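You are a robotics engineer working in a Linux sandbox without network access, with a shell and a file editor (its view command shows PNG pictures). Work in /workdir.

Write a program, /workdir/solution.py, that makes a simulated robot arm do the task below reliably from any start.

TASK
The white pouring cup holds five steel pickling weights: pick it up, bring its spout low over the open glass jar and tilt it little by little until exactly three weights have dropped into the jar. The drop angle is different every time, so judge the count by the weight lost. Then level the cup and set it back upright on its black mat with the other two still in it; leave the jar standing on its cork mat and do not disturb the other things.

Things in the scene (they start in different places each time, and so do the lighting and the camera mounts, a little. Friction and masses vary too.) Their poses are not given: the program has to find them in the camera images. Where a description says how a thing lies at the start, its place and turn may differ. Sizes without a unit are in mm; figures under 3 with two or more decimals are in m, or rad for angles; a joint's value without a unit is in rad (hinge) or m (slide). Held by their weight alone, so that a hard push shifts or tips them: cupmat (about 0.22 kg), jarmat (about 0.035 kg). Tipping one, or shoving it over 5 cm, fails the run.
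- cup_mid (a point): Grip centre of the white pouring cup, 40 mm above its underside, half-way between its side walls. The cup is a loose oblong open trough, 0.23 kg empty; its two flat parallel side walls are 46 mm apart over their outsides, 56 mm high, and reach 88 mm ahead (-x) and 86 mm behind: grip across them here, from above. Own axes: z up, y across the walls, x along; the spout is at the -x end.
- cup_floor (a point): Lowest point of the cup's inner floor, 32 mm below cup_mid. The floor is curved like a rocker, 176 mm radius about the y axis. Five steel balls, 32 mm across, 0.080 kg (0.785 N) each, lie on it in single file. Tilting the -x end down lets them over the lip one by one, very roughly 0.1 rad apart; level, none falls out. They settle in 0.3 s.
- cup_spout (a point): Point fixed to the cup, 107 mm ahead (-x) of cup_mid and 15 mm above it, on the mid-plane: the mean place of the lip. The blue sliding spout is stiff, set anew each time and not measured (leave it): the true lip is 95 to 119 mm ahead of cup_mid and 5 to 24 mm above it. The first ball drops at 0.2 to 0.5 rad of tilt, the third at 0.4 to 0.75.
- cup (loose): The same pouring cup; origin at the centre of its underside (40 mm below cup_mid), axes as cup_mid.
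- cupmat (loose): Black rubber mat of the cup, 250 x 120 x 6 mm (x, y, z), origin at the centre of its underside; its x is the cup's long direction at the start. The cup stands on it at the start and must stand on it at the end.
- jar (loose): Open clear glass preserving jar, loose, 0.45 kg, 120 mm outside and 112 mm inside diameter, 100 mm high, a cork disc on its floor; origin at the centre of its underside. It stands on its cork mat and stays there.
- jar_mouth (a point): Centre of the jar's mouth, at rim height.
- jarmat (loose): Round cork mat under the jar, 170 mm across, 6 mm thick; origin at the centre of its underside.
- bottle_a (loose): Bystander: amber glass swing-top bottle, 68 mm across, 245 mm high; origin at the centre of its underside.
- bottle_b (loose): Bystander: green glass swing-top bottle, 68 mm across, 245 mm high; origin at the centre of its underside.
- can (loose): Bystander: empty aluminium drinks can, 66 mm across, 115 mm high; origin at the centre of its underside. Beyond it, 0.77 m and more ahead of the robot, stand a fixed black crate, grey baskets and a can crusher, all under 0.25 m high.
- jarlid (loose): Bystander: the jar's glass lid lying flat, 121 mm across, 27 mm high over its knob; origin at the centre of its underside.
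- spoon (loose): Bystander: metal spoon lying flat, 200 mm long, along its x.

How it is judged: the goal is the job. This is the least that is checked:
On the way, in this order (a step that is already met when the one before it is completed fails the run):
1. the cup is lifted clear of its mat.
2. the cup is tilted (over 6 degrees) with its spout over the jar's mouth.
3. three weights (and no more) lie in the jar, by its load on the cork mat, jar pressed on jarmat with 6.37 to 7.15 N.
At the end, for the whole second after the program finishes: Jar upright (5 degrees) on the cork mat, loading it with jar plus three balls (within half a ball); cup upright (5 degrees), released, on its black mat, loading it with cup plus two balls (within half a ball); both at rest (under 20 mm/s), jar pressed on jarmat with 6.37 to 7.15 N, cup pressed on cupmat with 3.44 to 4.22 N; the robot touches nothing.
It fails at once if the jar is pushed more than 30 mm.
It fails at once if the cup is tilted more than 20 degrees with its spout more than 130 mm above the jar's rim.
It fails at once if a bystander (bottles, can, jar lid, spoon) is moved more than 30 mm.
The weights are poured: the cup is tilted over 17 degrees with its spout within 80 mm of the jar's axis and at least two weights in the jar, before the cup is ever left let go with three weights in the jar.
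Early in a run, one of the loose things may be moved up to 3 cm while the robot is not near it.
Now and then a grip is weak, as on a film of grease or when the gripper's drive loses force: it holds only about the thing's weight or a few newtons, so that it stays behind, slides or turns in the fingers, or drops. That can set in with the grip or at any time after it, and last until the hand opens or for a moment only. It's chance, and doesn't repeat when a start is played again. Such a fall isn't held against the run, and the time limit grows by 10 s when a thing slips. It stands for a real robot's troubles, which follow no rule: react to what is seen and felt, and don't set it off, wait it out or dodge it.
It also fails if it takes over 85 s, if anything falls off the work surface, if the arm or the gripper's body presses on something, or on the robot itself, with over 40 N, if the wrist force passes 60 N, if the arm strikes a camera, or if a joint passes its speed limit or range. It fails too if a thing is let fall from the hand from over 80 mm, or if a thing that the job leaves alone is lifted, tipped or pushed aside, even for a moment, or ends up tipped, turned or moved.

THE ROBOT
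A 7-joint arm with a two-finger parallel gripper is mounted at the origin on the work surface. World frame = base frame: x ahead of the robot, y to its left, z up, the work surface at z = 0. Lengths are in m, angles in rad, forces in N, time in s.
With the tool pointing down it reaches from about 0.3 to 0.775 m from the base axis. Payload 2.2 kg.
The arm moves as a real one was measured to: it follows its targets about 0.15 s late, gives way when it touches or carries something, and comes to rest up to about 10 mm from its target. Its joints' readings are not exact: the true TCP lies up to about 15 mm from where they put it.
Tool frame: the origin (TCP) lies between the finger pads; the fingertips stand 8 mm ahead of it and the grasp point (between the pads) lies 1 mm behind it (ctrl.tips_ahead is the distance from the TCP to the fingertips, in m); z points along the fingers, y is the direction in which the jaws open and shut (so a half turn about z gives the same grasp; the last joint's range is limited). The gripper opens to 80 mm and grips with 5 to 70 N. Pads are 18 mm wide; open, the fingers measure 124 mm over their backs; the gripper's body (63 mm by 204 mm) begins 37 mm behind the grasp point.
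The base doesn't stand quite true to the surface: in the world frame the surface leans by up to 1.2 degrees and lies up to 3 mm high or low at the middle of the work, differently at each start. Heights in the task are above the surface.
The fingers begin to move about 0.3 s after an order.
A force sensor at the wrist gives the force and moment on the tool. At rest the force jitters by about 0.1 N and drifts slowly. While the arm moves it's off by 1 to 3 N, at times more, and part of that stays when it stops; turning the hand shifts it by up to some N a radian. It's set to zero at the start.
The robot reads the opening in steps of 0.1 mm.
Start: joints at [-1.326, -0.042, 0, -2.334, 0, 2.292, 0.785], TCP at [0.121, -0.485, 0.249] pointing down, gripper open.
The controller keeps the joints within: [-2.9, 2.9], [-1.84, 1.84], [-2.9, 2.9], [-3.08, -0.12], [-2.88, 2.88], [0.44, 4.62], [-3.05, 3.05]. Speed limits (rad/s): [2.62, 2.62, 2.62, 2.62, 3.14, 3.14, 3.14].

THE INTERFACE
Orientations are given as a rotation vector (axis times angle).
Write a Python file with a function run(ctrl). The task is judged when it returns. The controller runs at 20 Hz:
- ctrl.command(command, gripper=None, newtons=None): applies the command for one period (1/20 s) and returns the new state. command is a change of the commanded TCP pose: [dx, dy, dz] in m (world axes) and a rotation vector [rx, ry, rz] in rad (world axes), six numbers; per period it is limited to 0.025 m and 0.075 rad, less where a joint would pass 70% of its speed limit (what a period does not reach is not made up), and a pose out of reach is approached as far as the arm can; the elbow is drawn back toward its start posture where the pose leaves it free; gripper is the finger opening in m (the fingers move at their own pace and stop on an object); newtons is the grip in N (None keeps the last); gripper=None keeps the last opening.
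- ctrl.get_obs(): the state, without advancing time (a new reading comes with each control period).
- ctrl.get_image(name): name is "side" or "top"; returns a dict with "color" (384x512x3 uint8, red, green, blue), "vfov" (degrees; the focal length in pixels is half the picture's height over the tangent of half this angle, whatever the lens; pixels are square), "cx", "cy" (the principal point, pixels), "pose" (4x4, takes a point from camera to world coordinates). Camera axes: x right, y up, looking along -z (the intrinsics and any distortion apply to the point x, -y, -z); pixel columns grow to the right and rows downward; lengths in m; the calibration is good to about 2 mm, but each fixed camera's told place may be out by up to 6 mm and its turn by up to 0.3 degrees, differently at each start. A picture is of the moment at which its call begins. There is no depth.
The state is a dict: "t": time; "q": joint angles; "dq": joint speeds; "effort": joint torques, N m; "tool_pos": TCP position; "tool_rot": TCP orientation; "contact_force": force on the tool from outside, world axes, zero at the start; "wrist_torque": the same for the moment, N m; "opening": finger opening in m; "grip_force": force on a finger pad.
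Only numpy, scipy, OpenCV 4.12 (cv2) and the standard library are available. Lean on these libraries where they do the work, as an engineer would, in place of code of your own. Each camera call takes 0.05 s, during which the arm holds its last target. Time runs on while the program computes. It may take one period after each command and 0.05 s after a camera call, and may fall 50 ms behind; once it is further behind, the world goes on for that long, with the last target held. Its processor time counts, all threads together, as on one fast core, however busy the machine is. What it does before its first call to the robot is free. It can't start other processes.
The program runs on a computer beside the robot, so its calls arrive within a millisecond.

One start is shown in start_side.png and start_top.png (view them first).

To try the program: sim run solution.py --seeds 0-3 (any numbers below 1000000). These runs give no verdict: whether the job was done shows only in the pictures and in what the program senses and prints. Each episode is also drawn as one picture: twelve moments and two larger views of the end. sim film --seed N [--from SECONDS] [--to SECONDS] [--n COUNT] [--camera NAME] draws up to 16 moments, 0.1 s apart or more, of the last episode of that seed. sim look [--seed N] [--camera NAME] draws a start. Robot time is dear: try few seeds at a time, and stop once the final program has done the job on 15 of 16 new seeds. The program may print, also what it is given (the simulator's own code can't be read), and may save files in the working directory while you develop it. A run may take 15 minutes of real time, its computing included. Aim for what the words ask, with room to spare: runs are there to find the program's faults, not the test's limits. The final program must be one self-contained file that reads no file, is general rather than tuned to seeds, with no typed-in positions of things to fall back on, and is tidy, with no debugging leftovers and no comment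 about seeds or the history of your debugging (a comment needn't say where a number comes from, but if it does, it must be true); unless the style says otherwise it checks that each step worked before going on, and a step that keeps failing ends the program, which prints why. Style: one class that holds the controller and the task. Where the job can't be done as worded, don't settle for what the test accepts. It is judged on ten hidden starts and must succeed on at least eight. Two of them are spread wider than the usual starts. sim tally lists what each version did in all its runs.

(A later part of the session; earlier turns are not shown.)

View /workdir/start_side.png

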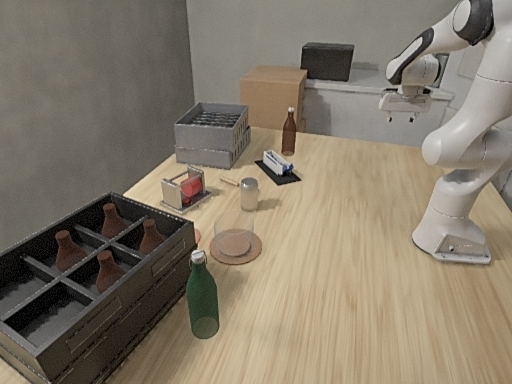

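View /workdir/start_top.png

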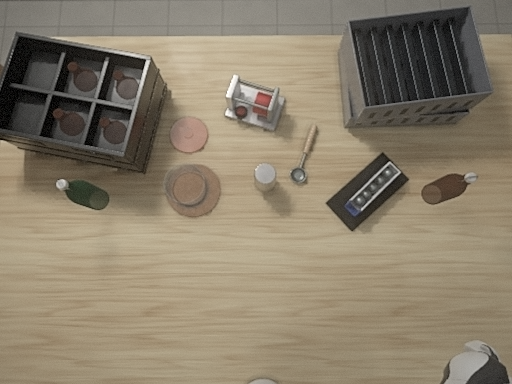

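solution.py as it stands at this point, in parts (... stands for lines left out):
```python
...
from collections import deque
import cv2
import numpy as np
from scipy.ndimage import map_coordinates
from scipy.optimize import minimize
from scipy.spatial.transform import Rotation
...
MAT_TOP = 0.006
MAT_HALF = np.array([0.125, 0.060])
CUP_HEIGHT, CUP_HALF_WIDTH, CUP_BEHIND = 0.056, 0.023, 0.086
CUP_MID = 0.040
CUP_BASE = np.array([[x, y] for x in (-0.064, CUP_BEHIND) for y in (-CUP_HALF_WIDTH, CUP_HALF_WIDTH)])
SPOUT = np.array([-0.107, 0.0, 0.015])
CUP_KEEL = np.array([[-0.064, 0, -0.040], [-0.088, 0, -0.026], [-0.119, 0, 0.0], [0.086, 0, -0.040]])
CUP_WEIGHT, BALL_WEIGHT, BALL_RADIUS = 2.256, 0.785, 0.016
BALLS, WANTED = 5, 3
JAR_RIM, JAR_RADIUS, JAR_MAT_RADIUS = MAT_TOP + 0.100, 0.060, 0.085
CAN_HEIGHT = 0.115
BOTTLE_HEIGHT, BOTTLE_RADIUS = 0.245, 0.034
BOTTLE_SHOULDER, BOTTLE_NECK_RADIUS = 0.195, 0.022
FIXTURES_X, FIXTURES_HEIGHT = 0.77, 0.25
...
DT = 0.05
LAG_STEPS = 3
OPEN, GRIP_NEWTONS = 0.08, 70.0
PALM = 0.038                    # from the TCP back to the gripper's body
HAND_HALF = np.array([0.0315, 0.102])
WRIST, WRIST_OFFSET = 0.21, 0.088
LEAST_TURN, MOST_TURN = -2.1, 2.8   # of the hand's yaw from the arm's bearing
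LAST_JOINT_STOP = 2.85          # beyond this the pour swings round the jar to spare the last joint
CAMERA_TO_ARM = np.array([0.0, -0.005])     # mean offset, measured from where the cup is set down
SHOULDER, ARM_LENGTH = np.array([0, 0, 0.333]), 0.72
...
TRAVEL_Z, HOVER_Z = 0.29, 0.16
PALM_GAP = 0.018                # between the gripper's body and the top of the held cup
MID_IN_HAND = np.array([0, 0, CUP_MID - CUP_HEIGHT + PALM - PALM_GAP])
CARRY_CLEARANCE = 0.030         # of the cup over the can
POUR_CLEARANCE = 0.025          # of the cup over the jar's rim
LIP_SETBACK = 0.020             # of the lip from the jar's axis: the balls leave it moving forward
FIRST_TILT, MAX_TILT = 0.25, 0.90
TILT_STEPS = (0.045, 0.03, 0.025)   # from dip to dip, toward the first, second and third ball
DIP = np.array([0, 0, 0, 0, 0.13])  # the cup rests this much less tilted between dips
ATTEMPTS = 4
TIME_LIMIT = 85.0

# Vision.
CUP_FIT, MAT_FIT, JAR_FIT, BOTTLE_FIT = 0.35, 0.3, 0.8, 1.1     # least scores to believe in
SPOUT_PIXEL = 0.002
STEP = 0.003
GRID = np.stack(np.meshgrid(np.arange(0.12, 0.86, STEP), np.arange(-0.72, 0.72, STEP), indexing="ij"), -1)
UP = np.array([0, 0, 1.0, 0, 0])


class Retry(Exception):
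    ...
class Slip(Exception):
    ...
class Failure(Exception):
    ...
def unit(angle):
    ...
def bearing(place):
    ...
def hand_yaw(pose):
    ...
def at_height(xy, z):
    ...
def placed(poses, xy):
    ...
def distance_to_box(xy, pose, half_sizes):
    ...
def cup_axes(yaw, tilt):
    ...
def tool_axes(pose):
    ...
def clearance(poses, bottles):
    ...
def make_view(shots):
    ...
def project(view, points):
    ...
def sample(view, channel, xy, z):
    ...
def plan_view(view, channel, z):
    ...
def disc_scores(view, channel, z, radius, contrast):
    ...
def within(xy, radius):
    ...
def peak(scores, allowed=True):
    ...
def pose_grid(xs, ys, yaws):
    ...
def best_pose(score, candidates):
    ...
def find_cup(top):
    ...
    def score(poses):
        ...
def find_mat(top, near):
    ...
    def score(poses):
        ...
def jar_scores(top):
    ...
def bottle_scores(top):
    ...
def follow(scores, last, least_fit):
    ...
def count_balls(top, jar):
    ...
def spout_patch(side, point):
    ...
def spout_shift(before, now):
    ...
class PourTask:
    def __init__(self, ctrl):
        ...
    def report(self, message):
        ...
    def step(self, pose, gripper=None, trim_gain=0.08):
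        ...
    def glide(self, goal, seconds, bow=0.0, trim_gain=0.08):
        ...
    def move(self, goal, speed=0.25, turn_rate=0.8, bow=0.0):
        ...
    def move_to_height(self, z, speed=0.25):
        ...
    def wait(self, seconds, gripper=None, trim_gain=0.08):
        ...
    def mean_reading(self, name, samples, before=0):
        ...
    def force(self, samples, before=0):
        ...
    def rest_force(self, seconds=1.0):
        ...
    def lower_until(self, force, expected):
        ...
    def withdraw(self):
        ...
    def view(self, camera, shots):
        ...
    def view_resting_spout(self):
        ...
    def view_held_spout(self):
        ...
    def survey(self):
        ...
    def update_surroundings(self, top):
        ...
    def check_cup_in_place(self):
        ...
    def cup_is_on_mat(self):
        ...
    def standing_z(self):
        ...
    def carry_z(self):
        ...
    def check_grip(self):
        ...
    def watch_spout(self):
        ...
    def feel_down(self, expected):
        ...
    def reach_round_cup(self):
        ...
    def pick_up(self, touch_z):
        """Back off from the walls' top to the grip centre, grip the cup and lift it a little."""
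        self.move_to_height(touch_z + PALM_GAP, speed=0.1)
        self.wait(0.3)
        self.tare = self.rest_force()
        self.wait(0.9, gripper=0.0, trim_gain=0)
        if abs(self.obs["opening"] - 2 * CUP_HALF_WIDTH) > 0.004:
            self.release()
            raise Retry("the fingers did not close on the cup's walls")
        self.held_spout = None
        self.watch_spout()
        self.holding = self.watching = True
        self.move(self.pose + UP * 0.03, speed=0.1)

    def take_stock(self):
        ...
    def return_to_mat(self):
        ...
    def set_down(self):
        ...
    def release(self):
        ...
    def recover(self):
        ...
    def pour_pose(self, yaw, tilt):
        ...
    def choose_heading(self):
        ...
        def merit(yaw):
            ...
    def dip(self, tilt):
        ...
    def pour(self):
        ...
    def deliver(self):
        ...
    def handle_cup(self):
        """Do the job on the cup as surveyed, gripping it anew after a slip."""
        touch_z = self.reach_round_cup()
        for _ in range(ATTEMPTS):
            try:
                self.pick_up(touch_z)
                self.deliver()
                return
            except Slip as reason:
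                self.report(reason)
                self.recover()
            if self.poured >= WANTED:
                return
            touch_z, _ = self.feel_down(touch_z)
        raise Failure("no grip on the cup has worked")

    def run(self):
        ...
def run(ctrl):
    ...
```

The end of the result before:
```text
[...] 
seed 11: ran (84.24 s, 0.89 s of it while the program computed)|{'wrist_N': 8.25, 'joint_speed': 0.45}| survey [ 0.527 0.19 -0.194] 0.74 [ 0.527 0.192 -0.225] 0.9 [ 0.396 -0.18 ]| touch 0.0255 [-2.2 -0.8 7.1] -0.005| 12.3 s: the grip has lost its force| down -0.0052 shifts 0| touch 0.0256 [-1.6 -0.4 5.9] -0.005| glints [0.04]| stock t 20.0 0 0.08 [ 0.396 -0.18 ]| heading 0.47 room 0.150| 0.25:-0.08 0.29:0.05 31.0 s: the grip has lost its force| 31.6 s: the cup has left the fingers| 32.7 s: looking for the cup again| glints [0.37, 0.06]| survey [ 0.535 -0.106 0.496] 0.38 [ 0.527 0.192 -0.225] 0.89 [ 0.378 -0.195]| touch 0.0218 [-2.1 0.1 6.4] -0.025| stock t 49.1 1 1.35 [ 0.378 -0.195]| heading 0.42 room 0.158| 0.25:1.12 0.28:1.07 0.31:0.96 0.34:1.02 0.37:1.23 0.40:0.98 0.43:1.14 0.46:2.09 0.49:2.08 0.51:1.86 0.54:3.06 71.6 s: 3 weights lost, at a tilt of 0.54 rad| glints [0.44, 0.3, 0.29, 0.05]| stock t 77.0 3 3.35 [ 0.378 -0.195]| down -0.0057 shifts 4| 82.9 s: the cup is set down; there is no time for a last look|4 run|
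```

```bash
cd /workdir; cat > t17.py <<'E'
import pickle,sys
from solution import *
T=[]
for f,k in(('10_1',1),('11_1',1),('8_1',1),('9_1',-1),('3_2',1),('2_2',1)):
    log,ims=pickle.load(open('logs/r%s.pkl'%f,'rb'))
    tops=[i[3] for i in ims if i[1]=='top' and i[0]=='survey']
    sh=tops[3*k:3*k+3] if k>0 else [i[3] for i in ims if i[1]=='top'][-2:]
    top=make_view(sh);c,q=find_cup(top);print(f,c.round(3),round(q,2))
    im=cv2.resize(np.mean([s['color'] for s in sh],0).astype(np.uint8)[...,::-1],None,fx=2,fy=2,interpolation=cv2.INTER_CUBIC)
    P=at_height(placed(c,np.array([[-1,-1],[1,-1],[1,1],[-1,1]])*[.087,.023]),.062)
    cv2.polylines(im,[np.round(project(top,P)*2+.5).astype(np.int32)],True,(0,0,255),1);T.append(im[200:660,220:860])
cv2.imwrite('/tmp/a.png',np.vstack([np.hstack(T[:3]),np.hstack(T[3:])]))
E
python3 t17.py
```

View /tmp/a.png

```text
10_1 [ 0.665 -0.073  0.288] 0.23
11_1 [ 0.535 -0.106  0.496] 0.38
8_1 [ 0.527 -0.044  0.192] 0.73
9_1 [ 0.652 -0.037  2.257] 0.16
3_2 [ 0.636  0.113 -0.708] 0.61
2_2 [ 0.576  0.024 -0.521] 0.77
```

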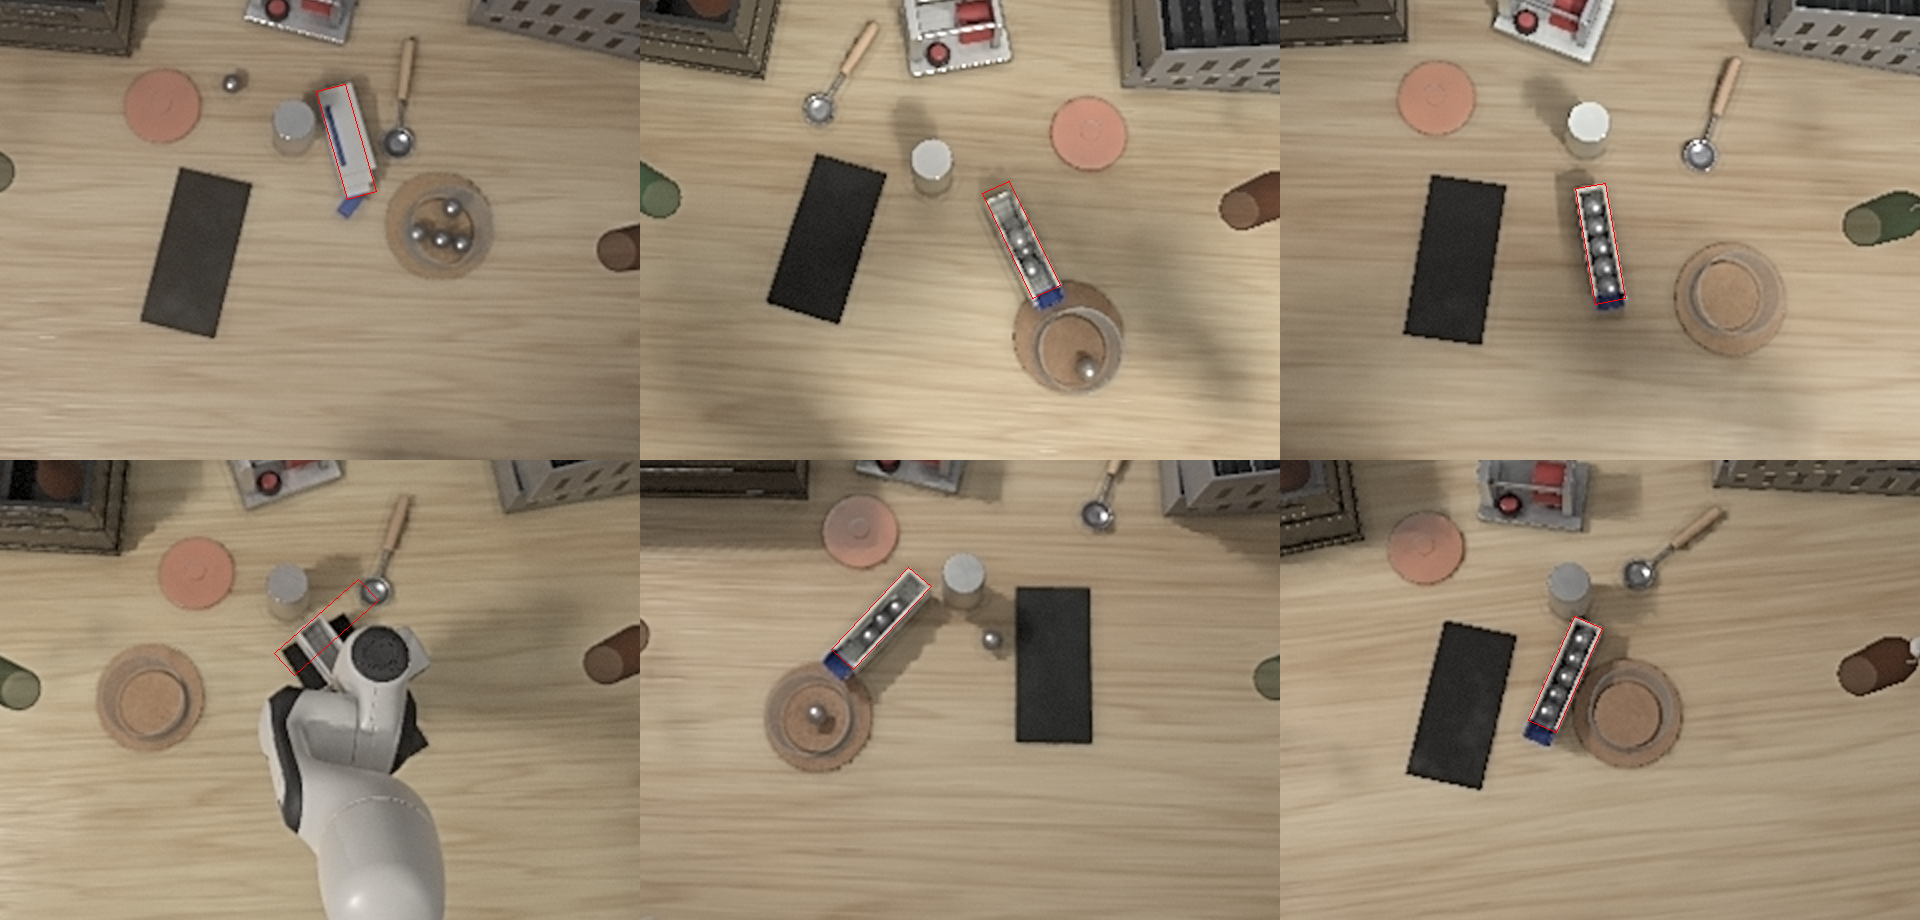

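```bash
cd /workdir; python3 - <<'E'
s=open('solution.py').read()
def rep(a,b):
    global s
    assert a in s,a
    s=s.replace(a,b)
rep("BOTTLE_FIT = 0.35, 0.3,","BOTTLE_FIT = 0.3, 0.3,")
rep("self.move(self.pose + UP * 0.03, speed=0.1)","self.move(self.pose + UP * 0.022, speed=0.1)")
rep('''        for _ in range(ATTEMPTS):
            try:
                self.pick_up''','''        for attempt in range(1, ATTEMPTS + 1):
            try:
                self.pick_up''')
rep('''                self.recover()
            if self.poured >= WANTED:
                return
            touch_z, _ = self.feel_down(touch_z)
        raise Failure("no grip on the cup has worked")
''','''                self.recover()
                if self.poured >= WANTED:
                    return
                if attempt == ATTEMPTS:
                    raise Failure(f"no grip has worked; the last time, {reason}") from None
            touch_z, _ = self.feel_down(touch_z)
''')
open('solution_dev.py','w').write(s)
open('solution.py','w').write(''.join(l for l in s.splitlines(True) if '#DEV' not in l))
E
cat solution.py | sed -n 1,330p
```

```bash
cd /workdir; sed -n '331,$p' solution.py; awk 'length>120' solution.py; python3 -m pyflakes solution.py 2>&1 | head
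```

```text
"""Pour exactly three of the five steel weights from the cup into the jar, then put the cup back on its mat.

Flat things are placed by (x, y, yaw). Hand poses are (x, y, z, yaw, tilt): the hand points down, yaw is the
heading of the cup's x axis and a positive tilt lowers the spout.
"""
from collections import deque

import cv2
import numpy as np
from scipy.ndimage import map_coordinates
from scipy.optimize import minimize
from scipy.spatial.transform import Rotation

# The things (m, N).
MAT_TOP = 0.006
MAT_HALF = np.array([0.125, 0.060])
CUP_HEIGHT, CUP_HALF_WIDTH, CUP_BEHIND = 0.056, 0.023, 0.086
CUP_MID = 0.040
CUP_BASE = np.array([[x, y] for x in (-0.064, CUP_BEHIND) for y in (-CUP_HALF_WIDTH, CUP_HALF_WIDTH)])
SPOUT = np.array([-0.107, 0.0, 0.015])
CUP_KEEL = np.array([[-0.064, 0, -0.040], [-0.088, 0, -0.026], [-0.119, 0, 0.0], [0.086, 0, -0.040]])
CUP_WEIGHT, BALL_WEIGHT, BALL_RADIUS = 2.256, 0.785, 0.016
BALLS, WANTED = 5, 3
JAR_RIM, JAR_RADIUS, JAR_MAT_RADIUS = MAT_TOP + 0.100, 0.060, 0.085
CAN_HEIGHT = 0.115
BOTTLE_HEIGHT, BOTTLE_RADIUS = 0.245, 0.034
BOTTLE_SHOULDER, BOTTLE_NECK_RADIUS = 0.195, 0.022
FIXTURES_X, FIXTURES_HEIGHT = 0.77, 0.25

# The robot.
DT = 0.05
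LAG_STEPS = 3
OPEN, GRIP_NEWTONS = 0.08, 70.0
PALM = 0.038                    # from the TCP back to the gripper's body
HAND_HALF = np.array([0.0315, 0.102])
WRIST, WRIST_OFFSET = 0.21, 0.088
LEAST_TURN, MOST_TURN = -2.1, 2.8   # of the hand's yaw from the arm's bearing
LAST_JOINT_STOP = 2.85          # beyond this the pour swings round the jar to spare the last joint
CAMERA_TO_ARM = np.array([0.0, -0.005])     # mean offset, measured from where the cup is set down
SHOULDER, ARM_LENGTH = np.array([0, 0, 0.333]), 0.72

# The plan.
TRAVEL_Z, HOVER_Z = 0.29, 0.16
PALM_GAP = 0.018                # between the gripper's body and the top of the held cup
MID_IN_HAND = np.array([0, 0, CUP_MID - CUP_HEIGHT + PALM - PALM_GAP])
CARRY_CLEARANCE = 0.030         # of the cup over the can
POUR_CLEARANCE = 0.025          # of the cup over the jar's rim
LIP_SETBACK = 0.020             # of the lip from the jar's axis: the balls leave it moving forward
FIRST_TILT, MAX_TILT = 0.25, 0.90
TILT_STEPS = (0.045, 0.03, 0.025)   # from dip to dip, toward the first, second and third ball
DIP = np.array([0, 0, 0, 0, 0.13])  # the cup rests this much less tilted between dips
ATTEMPTS = 4
TIME_LIMIT = 85.0

# Vision.
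CUP_FIT, MAT_FIT, JAR_FIT, BOTTLE_FIT = 0.3, 0.3, 0.8, 1.1     # least scores to believe in
SPOUT_PIXEL = 0.002
STEP = 0.003
GRID = np.stack(np.meshgrid(np.arange(0.12, 0.86, STEP), np.arange(-0.72, 0.72, STEP), indexing="ij"), -1)
UP = np.array([0, 0, 1.0, 0, 0])


class Retry(Exception):
    """A step did not work; the hand is free again and the scene needs a new look."""


class Slip(Exception):
    """The cup is no longer held as it was gripped."""


class Failure(Exception):
    """The job cannot be finished."""


# ---------------------------------------------------------------- geometry

def unit(angle):
    return np.stack([np.cos(angle), np.sin(angle)], -1)


def bearing(place):
    return np.arctan2(place[1], place[0])


def hand_yaw(pose):
    """The yaw of a flat thing, taken within half a turn of its bearing from the base."""
    return bearing(pose) + (pose[2] - bearing(pose) + np.pi) % (2 * np.pi) - np.pi


def at_height(xy, z):
    return np.concatenate([xy, np.full(xy.shape[:-1] + (1,), z)], -1)


def placed(poses, xy):
    """The points xy of a flat body, for each of its poses."""
    poses = np.asarray(poses)[..., None, :]
    return poses[..., :2] + unit(poses[..., 2]) * xy[:, :1] + unit(poses[..., 2] + np.pi / 2) * xy[:, 1:]


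def distance_to_box(xy, pose, half_sizes):
    local = (xy - pose[:2]) @ unit(pose[2] + np.array([0, np.pi / 2])).T
    return np.linalg.norm(np.maximum(np.abs(local) - half_sizes, 0), axis=-1)


def cup_axes(yaw, tilt):
    return Rotation.from_euler("ZY", np.stack([yaw, -tilt], -1))


def tool_axes(pose):
    return cup_axes(pose[3], pose[4]) * Rotation.from_rotvec([np.pi, 0, 0])


def clearance(poses, bottles):
    """Least room (m) that cup, hand and wrist keep from the bottles, the fixtures and the end of reach."""
    axes = cup_axes(poses[:, 3], poses[:, 4]).as_matrix()
    spheres = np.array([[-0.10, 0, 0, 0.03], [0.065, 0, -0.01, 0.035], [0, 0, WRIST, 0.07]]
                       + [[0, y, z, 0.036] for y in (-0.072, 0, 0.072) for z in (0.06, 0.09)])
    centres = poses[:, None, :3] + np.einsum("nij,kj->nki", axes, spheres[:, :3])
    inward = np.cross(axes[:, :, 2], np.cross(SHOULDER - centres[:, 2], axes[:, :, 2]))
    forearm = centres[:, 2] + WRIST_OFFSET * inward / np.linalg.norm(inward, axis=1, keepdims=True)
    centres = np.concatenate([centres, forearm[:, None]], 1)
    radii = np.append(spheres[:, 3], 0.11)
    gaps = [np.hypot(np.maximum(FIXTURES_X - centres[..., 0], 0), np.maximum(centres[..., 2] - FIXTURES_HEIGHT, 0))]
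    for bottle in bottles:
        aside = np.linalg.norm(centres[..., :2] - bottle, axis=-1)
        for radius, height in ((BOTTLE_RADIUS, BOTTLE_SHOULDER), (BOTTLE_NECK_RADIUS, BOTTLE_HEIGHT)):
            gaps.append(np.hypot(np.maximum(aside - radius, 0), np.maximum(centres[..., 2] - height, 0)))
    return min((np.array(gaps) - radii).min(), ARM_LENGTH - np.linalg.norm(forearm - SHOULDER, axis=1).max())


# ---------------------------------------------------------------- vision

def make_view(shots):
    """A camera's calibration with its averaged picture as log brightness and log colour ratios."""
    cam = shots[0]
    rgb = np.mean([shot["color"] for shot in shots], 0, dtype=np.float32)
    r, g, b = cv2.split(cv2.log(rgb + 8))
    return dict(pose=cam["pose"], centre=np.array([cam["cx"], cam["cy"]]),
                focal=rgb.shape[0] / 2 / np.tan(np.radians(cam["vfov"]) / 2),
                light=(r + g + b) / 3, red=r - g, warm=g - b, cork=r - (g + b) / 2, blue=b - r)


def project(view, points):
    p = (points - view["pose"][:3, 3]) @ view["pose"][:3, :3]
    return view["centre"] + view["focal"] * p[..., :2] / p[..., 2:] * [-1, 1]


def sample(view, channel, xy, z):
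    uv = project(view, at_height(xy, z))
    return map_coordinates(view[channel], [uv[..., 1], uv[..., 0]], order=1, mode="nearest")


def plan_view(view, channel, z):
    """The picture laid out over GRID as if everything were at height z."""
    uv = project(view, at_height(GRID, z)).astype(np.float32)
    return cv2.remap(view[channel], uv, None, cv2.INTER_LINEAR, borderMode=cv2.BORDER_REPLICATE)


def disc_scores(view, channel, z, radius, contrast):
    """For each GRID point, the share of a circle round it that is an edge with the inside higher by contrast."""
    image = cv2.GaussianBlur(plan_view(view, channel, z), (0, 0), 0.8) / contrast
    slopes = [cv2.Sobel(image, cv2.CV_32F, 0, 1) / 4, cv2.Sobel(image, cv2.CV_32F, 1, 0) / 4]
    size = np.sqrt(1 + slopes[0] ** 2 + slopes[1] ** 2)
    n = int(radius / STEP) + 3
    offsets = np.mgrid[-n:n + 1, -n:n + 1]
    distance = np.hypot(*offsets) + 1e-6
    ring = np.exp(-0.5 * ((distance - radius / STEP) / 0.7) ** 2)
    return sum(cv2.filter2D(slope / size, -1, (-offset / distance * ring / ring.sum()).astype(np.float32))
               for slope, offset in zip(slopes, offsets))


def within(xy, radius):
    return np.linalg.norm(GRID - xy, axis=-1) < radius


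def peak(scores, allowed=True):
    scores = np.where(allowed, scores, -np.inf)
    index = np.unravel_index(np.argmax(scores), scores.shape)
    return GRID[index].copy(), float(scores[index])


def pose_grid(xs, ys, yaws):
    return np.stack(np.meshgrid(xs, ys, yaws), -1).reshape(-1, 3)


def best_pose(score, candidates):
    start = candidates[np.argmax(score(candidates))]
    simplex = start + np.vstack([np.zeros(3), np.diag([0.002, 0.002, 0.02])])
    fit = minimize(lambda pose: -score(pose), start, method="Nelder-Mead",
                   options=dict(initial_simplex=simplex, xatol=3e-4, fatol=1e-3))
    return fit.x, -fit.fun


def find_cup(top):
    """Pose and fit of the cup's bright rim, tried round each of the bluest spots as its spout."""
    z = MAT_TOP + CUP_HEIGHT
    sides = [(x, s * (CUP_HALF_WIDTH - 0.002), 0, s) for x in np.linspace(-0.075, 0.08, 16) for s in (-1, 1)]
    back = [(CUP_BEHIND - 0.002, y, 1, 0) for y in np.linspace(-0.012, 0.012, 6)]
    rim, outward = np.hsplit(np.array(sides + back), 2)

    def score(poses):
        on, outer, inner = (sample(top, "light", placed(poses, rim + d * outward), z) for d in (0, 0.005, -0.005))
        return (np.tanh((on - inner) / 0.6) + np.tanh((on - outer) / 0.6)).mean(-1) / 2

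    around = pose_grid([0.088, 0.094, 0.1, 0.106, 0.112], [-0.004, 0, 0.004], np.arange(-np.pi, np.pi, 0.04))
    around[:, :2] = unit(around[:, 2]) * around[:, :1] + unit(around[:, 2] + np.pi / 2) * around[:, 1:2]
    blue = cv2.GaussianBlur(plan_view(top, "blue", z), (0, 0), 2.5)
    allowed = GRID[..., 0] < FIXTURES_X
    fits = []
    for _ in range(3):
        spout, _ = peak(blue, allowed)
        fits.append(best_pose(score, around + [*spout, 0]))
        if fits[-1][1] > 0.55:
            break
        allowed &= ~within(spout, 0.04)
    return max(fits, key=lambda fit: fit[1])


def find_mat(top, near):
    """Pose and fit of the black mat's outline close to the pose near."""
    edge = np.array([p for s in (-1, 1) for u in np.linspace(-0.9, 0.9, 14) for p in ((u, s), (s, u))])
    outward = np.trunc(edge)

    def score(poses):
        inner, outer = (sample(top, "light", placed(poses, edge * MAT_HALF + d * outward), MAT_TOP)
                        for d in (-0.004, 0.004))
        return np.tanh(outer - inner).mean(-1)

    shifts = np.arange(-0.04, 0.041, 0.005)
    return best_pose(score, near + pose_grid(shifts, shifts, np.arange(-0.24, 0.25, 0.06)))


def jar_scores(top):
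    """The jar shows as a ring of pale glass round its cork floor, on a larger cork disc."""
    circles = [(0.024, 0.052, 1), (JAR_RIM, 0.055, 1), (MAT_TOP, JAR_RADIUS, -1), (JAR_RIM, JAR_RADIUS, -1)]
    glass = sum(disc_scores(top, "cork", z, radius, sign * 0.03) for z, radius, sign in circles)
    mat = disc_scores(top, "cork", MAT_TOP, JAR_MAT_RADIUS, 0.03)
    return glass + cv2.dilate(mat, cv2.getStructuringElement(cv2.MORPH_ELLIPSE, (29, 29)))


def bottle_scores(top):
    """Scores for the amber and the green bottle: a white cap over a tinted body and a dark foot."""
    shape = (disc_scores(top, "warm", BOTTLE_HEIGHT - 0.005, 0.014, -0.1)
             + disc_scores(top, "light", 0, BOTTLE_RADIUS, -0.1))
    reds = [cv2.blur(plan_view(top, "red", z), (9, 9)) for z in (0.05, 0.10, 0.15)]
    tint = np.mean([np.tanh((red - np.median(red)) / 0.15) for red in reds], 0)
    return shape + tint, shape - tint


def follow(scores, last, least_fit):
    """Where a thing last seen at last is now, and whether it is in view.

    It has shifted only if a place nearby fits clearly better.
    """
    place, fit = peak(scores, within(last, 0.045))
    shifted = fit > max(least_fit, peak(scores, within(last, STEP))[1] + 0.25)
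    return (place if shifted else last), fit > least_fit


def count_balls(top, jar):
    """The number of balls in the jar: each shows one glint, brighter than all round it."""
    z = 0.045
    light = plan_view(top, "light", z)
    ring = cv2.circle(np.zeros((7, 7), np.uint8), (3, 3), 3, 1)
    glints = light - cv2.dilate(light, ring)
    allowed = within(jar, JAR_RADIUS - 0.008)
    for count in range(BALLS + 1):
        spot, strength = peak(glints, allowed)
        if strength < 0.15:
            break
        allowed &= ~within(spot, 1.2 * BALL_RADIUS)
    return count


def spout_patch(side, point):
    """The blue round a point, as a picture with SPOUT_PIXEL metres to the pixel."""
    zoom = np.linalg.norm(point - side["pose"][:3, 3]) / side["focal"] / SPOUT_PIXEL
    warp = np.c_[zoom * np.eye(2), 40 - zoom * project(side, point)]
    return np.clip(cv2.warpAffine(side["blue"], warp, (81, 81)), 0, 0.4)


def spout_shift(before, now):
    """How far (m, across the line of sight) the spout has shifted between two patches; 0 if it is hidden."""
    margin = 22
    pattern = before[margin:-margin, margin:-margin]
    _, match, _, (u, v) = cv2.minMaxLoc(cv2.matchTemplate(now, pattern, cv2.TM_CCOEFF_NORMED))
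    less, more = sorted([pattern.sum(), now[v:v + len(pattern), u:u + len(pattern)].sum()])
    if match < 0.7 or less < max(6, more / 2):
        return 0.0
    return SPOUT_PIXEL * np.hypot(u - margin, v - margin)


# ---------------------------------------------------------------- the task

class PourTask:
    def __init__(self, ctrl):
        self.ctrl = ctrl
        self.obs = ctrl.get_obs()
        self.sent_pos = self.obs["tool_pos"].copy()
        self.sent_rot = Rotation.from_rotvec(self.obs["tool_rot"])
        self.pose = np.r_[self.sent_pos, self.sent_rot.as_euler("ZYX")[0], 0]
        self.recent_poses = deque([self.pose] * (LAG_STEPS + 1), LAG_STEPS + 1)
        self.trim = np.zeros(6)     # added to the commands to cancel the arm's sag and friction
        self.history = [self.obs]

        self.cup = self.mat = self.jar = self.bottles = None
        self.resting_spout = None   # side view of the spout at the last survey
        self.held_spout = None      # side view of the spout in the hand, with the hand's pose then
        self.spout_doubts = 0       # successive views in which the spout was out of place
        self.eye_trusted = True
        self.holding = False
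        self.watching = False       # whether the grip is checked for weakness and slip
        self.mat_z = MAT_TOP        # height of the mat's top as the arm's readings have it
        self.tare = 0.0             # vertical force reading of the empty hand
        self.aim = CAMERA_TO_ARM    # added to places seen from above; corrected by touch at the cup
        self.poured = 0             # by the drops felt
        self.confirmed = 0          # as last settled by take_stock
        self.seen_in_jar = 0
        self.drop_tilt = 0.0        # at which the latest ball went

    def report(self, message):
        print(f"{self.obs['t']:5.1f} s: {message}")

    # ------------------------------------------------------------ motion

    def step(self, pose, gripper=None, trim_gain=0.08):
        """Command one period toward pose, and check the force and the grip."""
        self.pose = np.array(pose, float)
        self.recent_poses.append(self.pose)
        pos = self.pose[:3] + self.trim[:3]
```

```text
        rot = Rotation.from_rotvec(self.trim[3:]) * tool_axes(self.pose)
        change = np.r_[pos - self.sent_pos, (rot * self.sent_rot.inv()).as_rotvec()]
        self.obs = self.ctrl.command(change, gripper, None if gripper is None else GRIP_NEWTONS)
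        self.history.append(self.obs)
        self.sent_pos, self.sent_rot = pos, rot

        due = self.recent_poses[0]
        turn = tool_axes(due) * Rotation.from_rotvec(self.obs["tool_rot"]).inv()
        error = np.r_[due[:3] - self.obs["tool_pos"], turn.as_rotvec()]
        slack = np.repeat([0.0007, 0.003], 3)
        self.trim += trim_gain * np.clip(error - np.clip(error, -slack, slack), -10 * slack, 10 * slack)

        if all(np.linalg.norm(obs["contact_force"]) > 32 for obs in self.history[-2:]):
            raise Failure("the hand has run into something")
        if self.holding:
            self.check_grip()

    def glide(self, goal, seconds, bow=0.0, trim_gain=0.08):
        """Move smoothly along a straight line, or along one bowed forward by bow."""
        start = self.pose
        for u in (1 - np.cos(np.linspace(0, np.pi, round(seconds / DT) + 1)[1:])) / 2:
            self.step(start + (goal - start) * u + [bow * np.sin(np.pi * u), 0, 0, 0, 0], trim_gain=trim_gain)

    def move(self, goal, speed=0.25, turn_rate=0.8, bow=0.0):
        change = goal - self.pose
        self.glide(goal, 0.5 + max(np.linalg.norm(change[:3]) / speed, np.linalg.norm(change[3:]) / turn_rate), bow)

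    def move_to_height(self, z, speed=0.25):
        self.move(self.pose + UP * (z - self.pose[2]), speed)

    def wait(self, seconds, gripper=None, trim_gain=0.08):
        for _ in range(round(seconds / DT)):
            self.step(self.pose, gripper, trim_gain)

    def mean_reading(self, name, samples, before=0):
        """Mean of some readings, leaving out the latest `before`."""
        end = len(self.history) - before
        return np.mean([obs[name] for obs in self.history[end - samples:end]], 0)

    def force(self, samples, before=0):
        return self.mean_reading("contact_force", samples, before)[2]

    def rest_force(self, seconds=1.0):
        """The vertical force once the arm has come to rest."""
        self.wait(seconds, trim_gain=0)
        return self.force(12)

    def lower_until(self, force, expected):
        """Go down, slowing near the expected height, until the vertical force passes force; False if it does not."""
        speed = 0.0
        while self.pose[2] > expected - 0.03:
            speed = min(speed + 0.015, np.interp(self.pose[2] - expected, [0.014, 0.025, 0.065, 0.085],
                                                 [0.018, 0.03, 0.03, 0.10]))
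            self.step(self.pose - UP * speed * DT, trim_gain=0 if self.force(1) > force - 2.5 else 0.08)
            if self.force(2) > force:
                return True
        return False

    def withdraw(self):
        """Rise and stand aside, out of the cameras' view of the work."""
        self.move(np.r_[self.pose[:2], TRAVEL_Z, self.pose[3], 0])
        aside = np.copysign(1.2, self.pose[1])
        self.move(np.r_[0.45 * unit(aside), TRAVEL_Z, aside / 2, 0], speed=0.35)

    # ------------------------------------------------------------ looking

    def view(self, camera, shots):
        return make_view([self.ctrl.get_image(camera) for _ in range(shots)])

    def view_resting_spout(self):
        spout = np.r_[self.cup[:2], MAT_TOP + CUP_MID] + cup_axes(self.cup[2], 0.0).apply(SPOUT)
        return spout_patch(self.view("side", 2), spout)

    def view_held_spout(self):
        spout = (MID_IN_HAND + SPOUT) * [1, -1, -1]
        return spout_patch(self.view("side", 1),
                           self.obs["tool_pos"] + Rotation.from_rotvec(self.obs["tool_rot"]).apply(spout))

    def survey(self):
        """Find cup, mat, jar and bottles while the arm stands aside."""
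        top = self.view("top", 3)
        self.cup, cup_fit = find_cup(top)
        if cup_fit < CUP_FIT:
            raise Retry("no upright cup is seen")
        mat, mat_fit = find_mat(top, self.cup if self.mat is None else self.mat)
        if mat_fit < MAT_FIT:
            raise Retry("the black mat is not seen")
        self.mat = mat
        if self.jar is None:
            free = distance_to_box(GRID, mat, MAT_HALF) > 0.02
            jar, jar_fit = peak(jar_scores(top), free)
            if jar_fit < JAR_FIT:
                raise Retry("the jar is not seen")
            self.jar = jar
            self.bottles = [peak(scores, free)[0] for scores in bottle_scores(top)]
        else:
            self.update_surroundings(top)
            self.seen_in_jar = count_balls(top, self.jar)
            self.poured = max(self.poured, self.seen_in_jar)
        self.resting_spout = self.view_resting_spout()

    def update_surroundings(self, top):
        """Follow small shifts of the jar and the bottles; returns whether the jar is in view."""
        self.bottles = [follow(scores, last, BOTTLE_FIT)[0] for scores, last in zip(bottle_scores(top), self.bottles)]
        self.jar, in_view = follow(jar_scores(top), self.jar, JAR_FIT)
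        return in_view

    def check_cup_in_place(self):
        if spout_shift(self.resting_spout, self.view_resting_spout()) > 0.006:
            raise Retry("the cup has been moved")

    def cup_is_on_mat(self):
        return distance_to_box(placed(self.cup, CUP_BASE), self.mat, MAT_HALF).max() < 0.002

    # ------------------------------------------------------------ gripping and setting down

    def standing_z(self):
        """TCP height at which the held cup stands on the mat."""
        return self.mat_z + CUP_MID - MID_IN_HAND[2]

    def carry_z(self):
        return self.standing_z() + CAN_HEIGHT - MAT_TOP + CARRY_CLEARANCE

    def check_grip(self):
        """Raise Slip if the fingers are empty or have lost force, or if the spout is seen to shift in the hand."""
        if self.obs["opening"] < 2 * CUP_HALF_WIDTH - 0.006:
            self.holding = False
            raise Slip("the cup has left the fingers")
        if not self.watching:
            return
        if all(obs["grip_force"] < GRIP_NEWTONS / 2 for obs in self.history[-2:]):
            raise Slip("the grip has lost its force")
        if self.pose[4] > 0.1:
            self.held_spout = None      # balls roll onto the spout and hide it
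        elif self.eye_trusted and (len(self.history) % 6 == 0 or self.spout_doubts):
            self.watch_spout()

    def watch_spout(self):
        """Raise Slip if the spout is out of its place in the hand in three views running."""
        patch = self.view_held_spout()
        if self.held_spout is None:
            self.held_spout, self.spout_doubts = (patch, self.pose), 0
        reference, pose = self.held_spout
        if spout_shift(reference, patch) > 0.015 + 0.03 * abs(self.pose[3] - pose[3]):
            self.spout_doubts += 1
            if self.spout_doubts == 3:
                self.eye_trusted = False    # a misleading view would come back on the next try
                raise Slip("the cup has slid or turned in the fingers")
            return
        self.spout_doubts = 0
        # The spout looks different from another place or angle, so the reference is renewed on the way.
        if np.linalg.norm((self.pose - pose)[:4] / [0.1, 0.1, 0.1, 0.2]) > 1:
            self.held_spout = patch, self.pose

    def feel_down(self, expected):
        """Lower the open hand until it rests on something; returns the TCP height and the push's offset along y."""
        free_force, free_torque = self.mean_reading("contact_force", 4), self.mean_reading("wrist_torque", 4)
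        if not self.lower_until(free_force[2] + 4, expected):
            raise Retry("the hand did not meet the cup")
        self.wait(0.25, trim_gain=0)
        push = self.mean_reading("contact_force", 3) - free_force
        moment = self.mean_reading("wrist_torque", 3) - free_torque - np.cross([0, 0, -WRIST], push)
        return self.obs["tool_pos"][2], moment[:2] @ unit(self.pose[3]) / max(push[2], 1)

    def reach_round_cup(self):
        """Lower the open hand round the cup until its body touches the walls; returns the TCP height there."""
        yaw = hand_yaw(self.cup)
        if yaw - bearing(self.cup) < LEAST_TURN:
            raise Failure("the wrist cannot turn to the cup")
        if distance_to_box(self.jar, self.cup, HAND_HALF) < JAR_RADIUS - 0.005:
            raise Failure("the cup stands too close to the jar to be gripped")
        near_base = max(0.38 - np.linalg.norm(self.pose[:2] + self.cup[:2]) / 2, 0)
        self.move(np.r_[self.cup[:2] + self.aim, TRAVEL_Z, yaw, 0], speed=0.35, bow=near_base)
        self.move_to_height(HOVER_Z)
        self.check_cup_in_place()
        expected = MAT_TOP + CUP_HEIGHT - PALM
        for _ in range(3):
            self.move_to_height(0.105, speed=0.15)
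            self.wait(0.4)
            z, lever = self.feel_down(expected)
            self.check_cup_in_place()
            if z < expected + 0.028:
                self.aim = self.pose[:2] - self.cup[:2]
                self.mat_z = z + PALM - CUP_HEIGHT + (0 if self.cup_is_on_mat() else MAT_TOP)
                return z
            self.report("the hand is blocked above the cup; shifting sideways")
            self.move_to_height(0.105)
            # A finger on a wall means that the cup lies to that side; anything else is a neighbour.
            on_wall = abs(lever) < 0.075 and z < expected + 0.067
            shift = np.sign(lever) * (0.016 if on_wall else -0.008)
            self.move(self.pose + np.r_[shift * unit(yaw + np.pi / 2), 0, 0, 0])
        raise Retry("the hand cannot get round the cup")

    def pick_up(self, touch_z):
        """Back off from the walls' top to the grip centre, grip the cup and lift it a little."""
        self.move_to_height(touch_z + PALM_GAP, speed=0.1)
        self.wait(0.3)
        self.tare = self.rest_force()
        self.wait(0.9, gripper=0.0, trim_gain=0)
        if abs(self.obs["opening"] - 2 * CUP_HALF_WIDTH) > 0.004:
            self.release()
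            raise Retry("the fingers did not close on the cup's walls")
        self.held_spout = None
        self.watch_spout()
        self.holding = self.watching = True
        self.move(self.pose + UP * 0.022, speed=0.1)

    def take_stock(self):
        """Weigh the held cup and look into the jar; with the drops felt, two of the three settle the count."""
        left = (self.tare - self.rest_force() - CUP_WEIGHT) / BALL_WEIGHT
        top = self.view("top", 2)
        if self.update_surroundings(top):
            self.poured = int(np.median([self.poured, count_balls(top, self.jar), BALLS - round(left)]))
        if abs(BALLS - self.poured - left) > 1.5:
            raise Slip("the load is not that of the cup with its weights")
        self.confirmed = self.poured

    def return_to_mat(self):
        """Level the cup, high enough to pass over everything, and bring it over the middle of its mat."""
        z = self.carry_z()
        self.move(np.r_[self.pose[:2], z, self.pose[3], 0], speed=0.15, turn_rate=0.6)
        self.move(np.r_[self.mat[:2] + self.aim, z, hand_yaw(self.mat), 0], speed=0.2)

    def set_down(self):
        """Lower the cup until its weight is off the hand, and let go."""
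        self.watching = False
        if not self.lower_until(self.tare + 0.5, self.standing_z()):
            raise Failure("the cup did not come to stand")
        self.step(self.pose + UP * 0.002, trim_gain=0)
        self.release()

    def release(self):
        self.holding = self.watching = False
        for _ in range(round(2.5 / DT)):
            self.step(self.pose, OPEN, trim_gain=0)
            if self.obs["opening"] > OPEN - 0.003:
                return
        raise Failure("the gripper does not open")

    def recover(self):
        """After a slip, stand the cup down and let go of it; a cup that has fallen has to be looked for."""
        self.watching = False
        try:
            if self.holding:
                places = np.array([self.cup[:2], self.mat[:2]]) + self.aim
                if np.linalg.norm(places - self.pose[:2], axis=1).min() > 0.03:
                    self.return_to_mat()
                self.set_down()
                return
        except Slip as reason:
            self.report(reason)
        self.release()
        raise Retry("looking for the cup again")

    # ------------------------------------------------------------ pouring

    def pour_pose(self, yaw, tilt):
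        """The hand pose that has the lip over the jar and the cup's lowest corner just clear of the rim."""
        axes = cup_axes(yaw, tilt)
        xy = self.jar + self.aim + LIP_SETBACK * unit(yaw) - axes.apply(MID_IN_HAND + SPOUT)[:2]
        z = self.mat_z - MAT_TOP + JAR_RIM + POUR_CLEARANCE - axes.apply(MID_IN_HAND + CUP_KEEL)[:, 2].min()
        return np.r_[xy, z, yaw, tilt]

    def choose_heading(self):
        """The side to pour from: with room to spare, with little turning, and not straight toward the base,
        where tilting would line the hand up with the forearm."""
        radial = bearing(self.jar)

        def merit(yaw):
            pouring = np.array([self.pour_pose(yaw, tilt) for tilt in (0.0, 0.3, 0.6, 0.8)])
            way = np.linspace(self.pose, pouring[0], 6)[2:]
            room = clearance(np.vstack([way, pouring]), self.bottles)
            turning = 0.006 * abs(yaw) + 0.003 * abs(yaw - self.pose[3])
            return min(room, 0.04) - turning - 0.03 * max(0.9 - abs(yaw - radial), 0), room, yaw

        _, room, yaw = max(merit(yaw) for yaw in radial + np.arange(LEAST_TURN + 0.2, MOST_TURN, 0.1))
        if room < -0.015:
            raise Failure("there is no room to pour")
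        return yaw

    def dip(self, tilt):
        """Tip the cup to tilt for a moment and ease it back; returns the vertical force at rest.

        Held at a steady tilt the balls can jam and then run out in a row. A dip lasts long enough for the ball
        at the lip to go, and is over before the next one gets there.
        """
        swing = 0.07 if self.obs["q"][6] > LAST_JOINT_STOP else 0.0
        low = self.pour_pose(self.pose[3] + swing, tilt)
        self.glide(low, 0.35, trim_gain=0)
        self.wait(DT, trim_gain=0)
        self.glide(low - DIP, 0.3, trim_gain=0)
        return self.rest_force(0.85)

    def pour(self):
        """Bring the spout low over the jar and dip it a little further each time until enough weight is lost."""
        self.move_to_height(self.carry_z(), speed=0.15)
        yaw = self.choose_heading()
        self.move(np.r_[self.pour_pose(yaw, 0.0)[:2], self.carry_z(), yaw, 0], speed=0.2)
        tilt = max(FIRST_TILT, self.drop_tilt - 0.08)
        self.move(self.pour_pose(yaw, tilt - 0.08) - DIP, turn_rate=0.3)
        self.wait(0.2)
        # What the sensor would read with all the balls in. It is taken after a dip too shallow to pour,
        # and followed from dip to dip because it drifts.
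        full = deque([self.dip(tilt - 0.08) - self.poured * BALL_WEIGHT], 5)
        already, doubts = self.poured, 0
        while self.poured < WANTED:
            if tilt > MAX_TILT:
                raise Slip("the weights do not come out")
            force = self.dip(tilt)
            lost = (force - np.median(full)) / BALL_WEIGHT
            if abs(lost - round(lost)) > 0.35 and doubts < 2:
                doubts += 1
                continue
            if round(lost) > BALLS:
                raise Slip("the cup is resting on something")
            if round(lost) > self.poured:
                self.drop_tilt = tilt
            self.poured, doubts = max(round(lost), already), 0
            full.append(force - self.poured * BALL_WEIGHT)
            tilt += TILT_STEPS[min(self.poured, WANTED - 1)]
        self.report(f"{self.poured} weights lost, at a tilt of {self.drop_tilt:.2f} rad")
        self.move(self.pour_pose(self.pose[3], FIRST_TILT), turn_rate=0.5)

    # ------------------------------------------------------------ the whole job

    def deliver(self):
        """With the cup lifted: pour what is still owed and set the cup on its mat."""
        self.take_stock()
        if self.poured >= WANTED:
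            self.return_to_mat()
        for _ in range(2):
            if self.poured < WANTED:
                self.pour()
                self.return_to_mat()
                self.take_stock()
        self.set_down()

    def handle_cup(self):
        """Do the job on the cup as surveyed, gripping it anew after a slip."""
        touch_z = self.reach_round_cup()
        for attempt in range(1, ATTEMPTS + 1):
            try:
                self.pick_up(touch_z)
                self.deliver()
                return
            except Slip as reason:
                self.report(reason)
                self.recover()
                if self.poured >= WANTED:
                    return
                if attempt == ATTEMPTS:
                    raise Failure(f"no grip has worked; the last time, {reason}") from None
            touch_z, _ = self.feel_down(touch_z)

    def run(self):
        for attempt in range(ATTEMPTS + 1):
            try:
                self.survey()
                if max(self.confirmed, self.seen_in_jar) >= WANTED and self.cup_is_on_mat():
                    break
                if attempt == ATTEMPTS:
                    raise Failure("the job is still not done after several attempts")
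                self.handle_cup()
                if self.poured >= WANTED and self.obs["t"] > TIME_LIMIT - 7:
                    self.move(self.pose + UP * 0.06)
                    self.report("the cup is set down; there is no time for a last look")
                    return
            except Retry as reason:
                if attempt == ATTEMPTS:
                    raise Failure(reason) from None
                self.report(reason)
            self.withdraw()
        if self.seen_in_jar != WANTED:
            raise Failure(f"{self.seen_in_jar} weights are seen in the jar instead of {WANTED}")
        self.report(f"done: {WANTED} weights are in the jar and the cup stands on its mat")


def run(ctrl):
    try:
        PourTask(ctrl).run()
    except Failure as reason:
        print(f"Stopped: {reason}")
```

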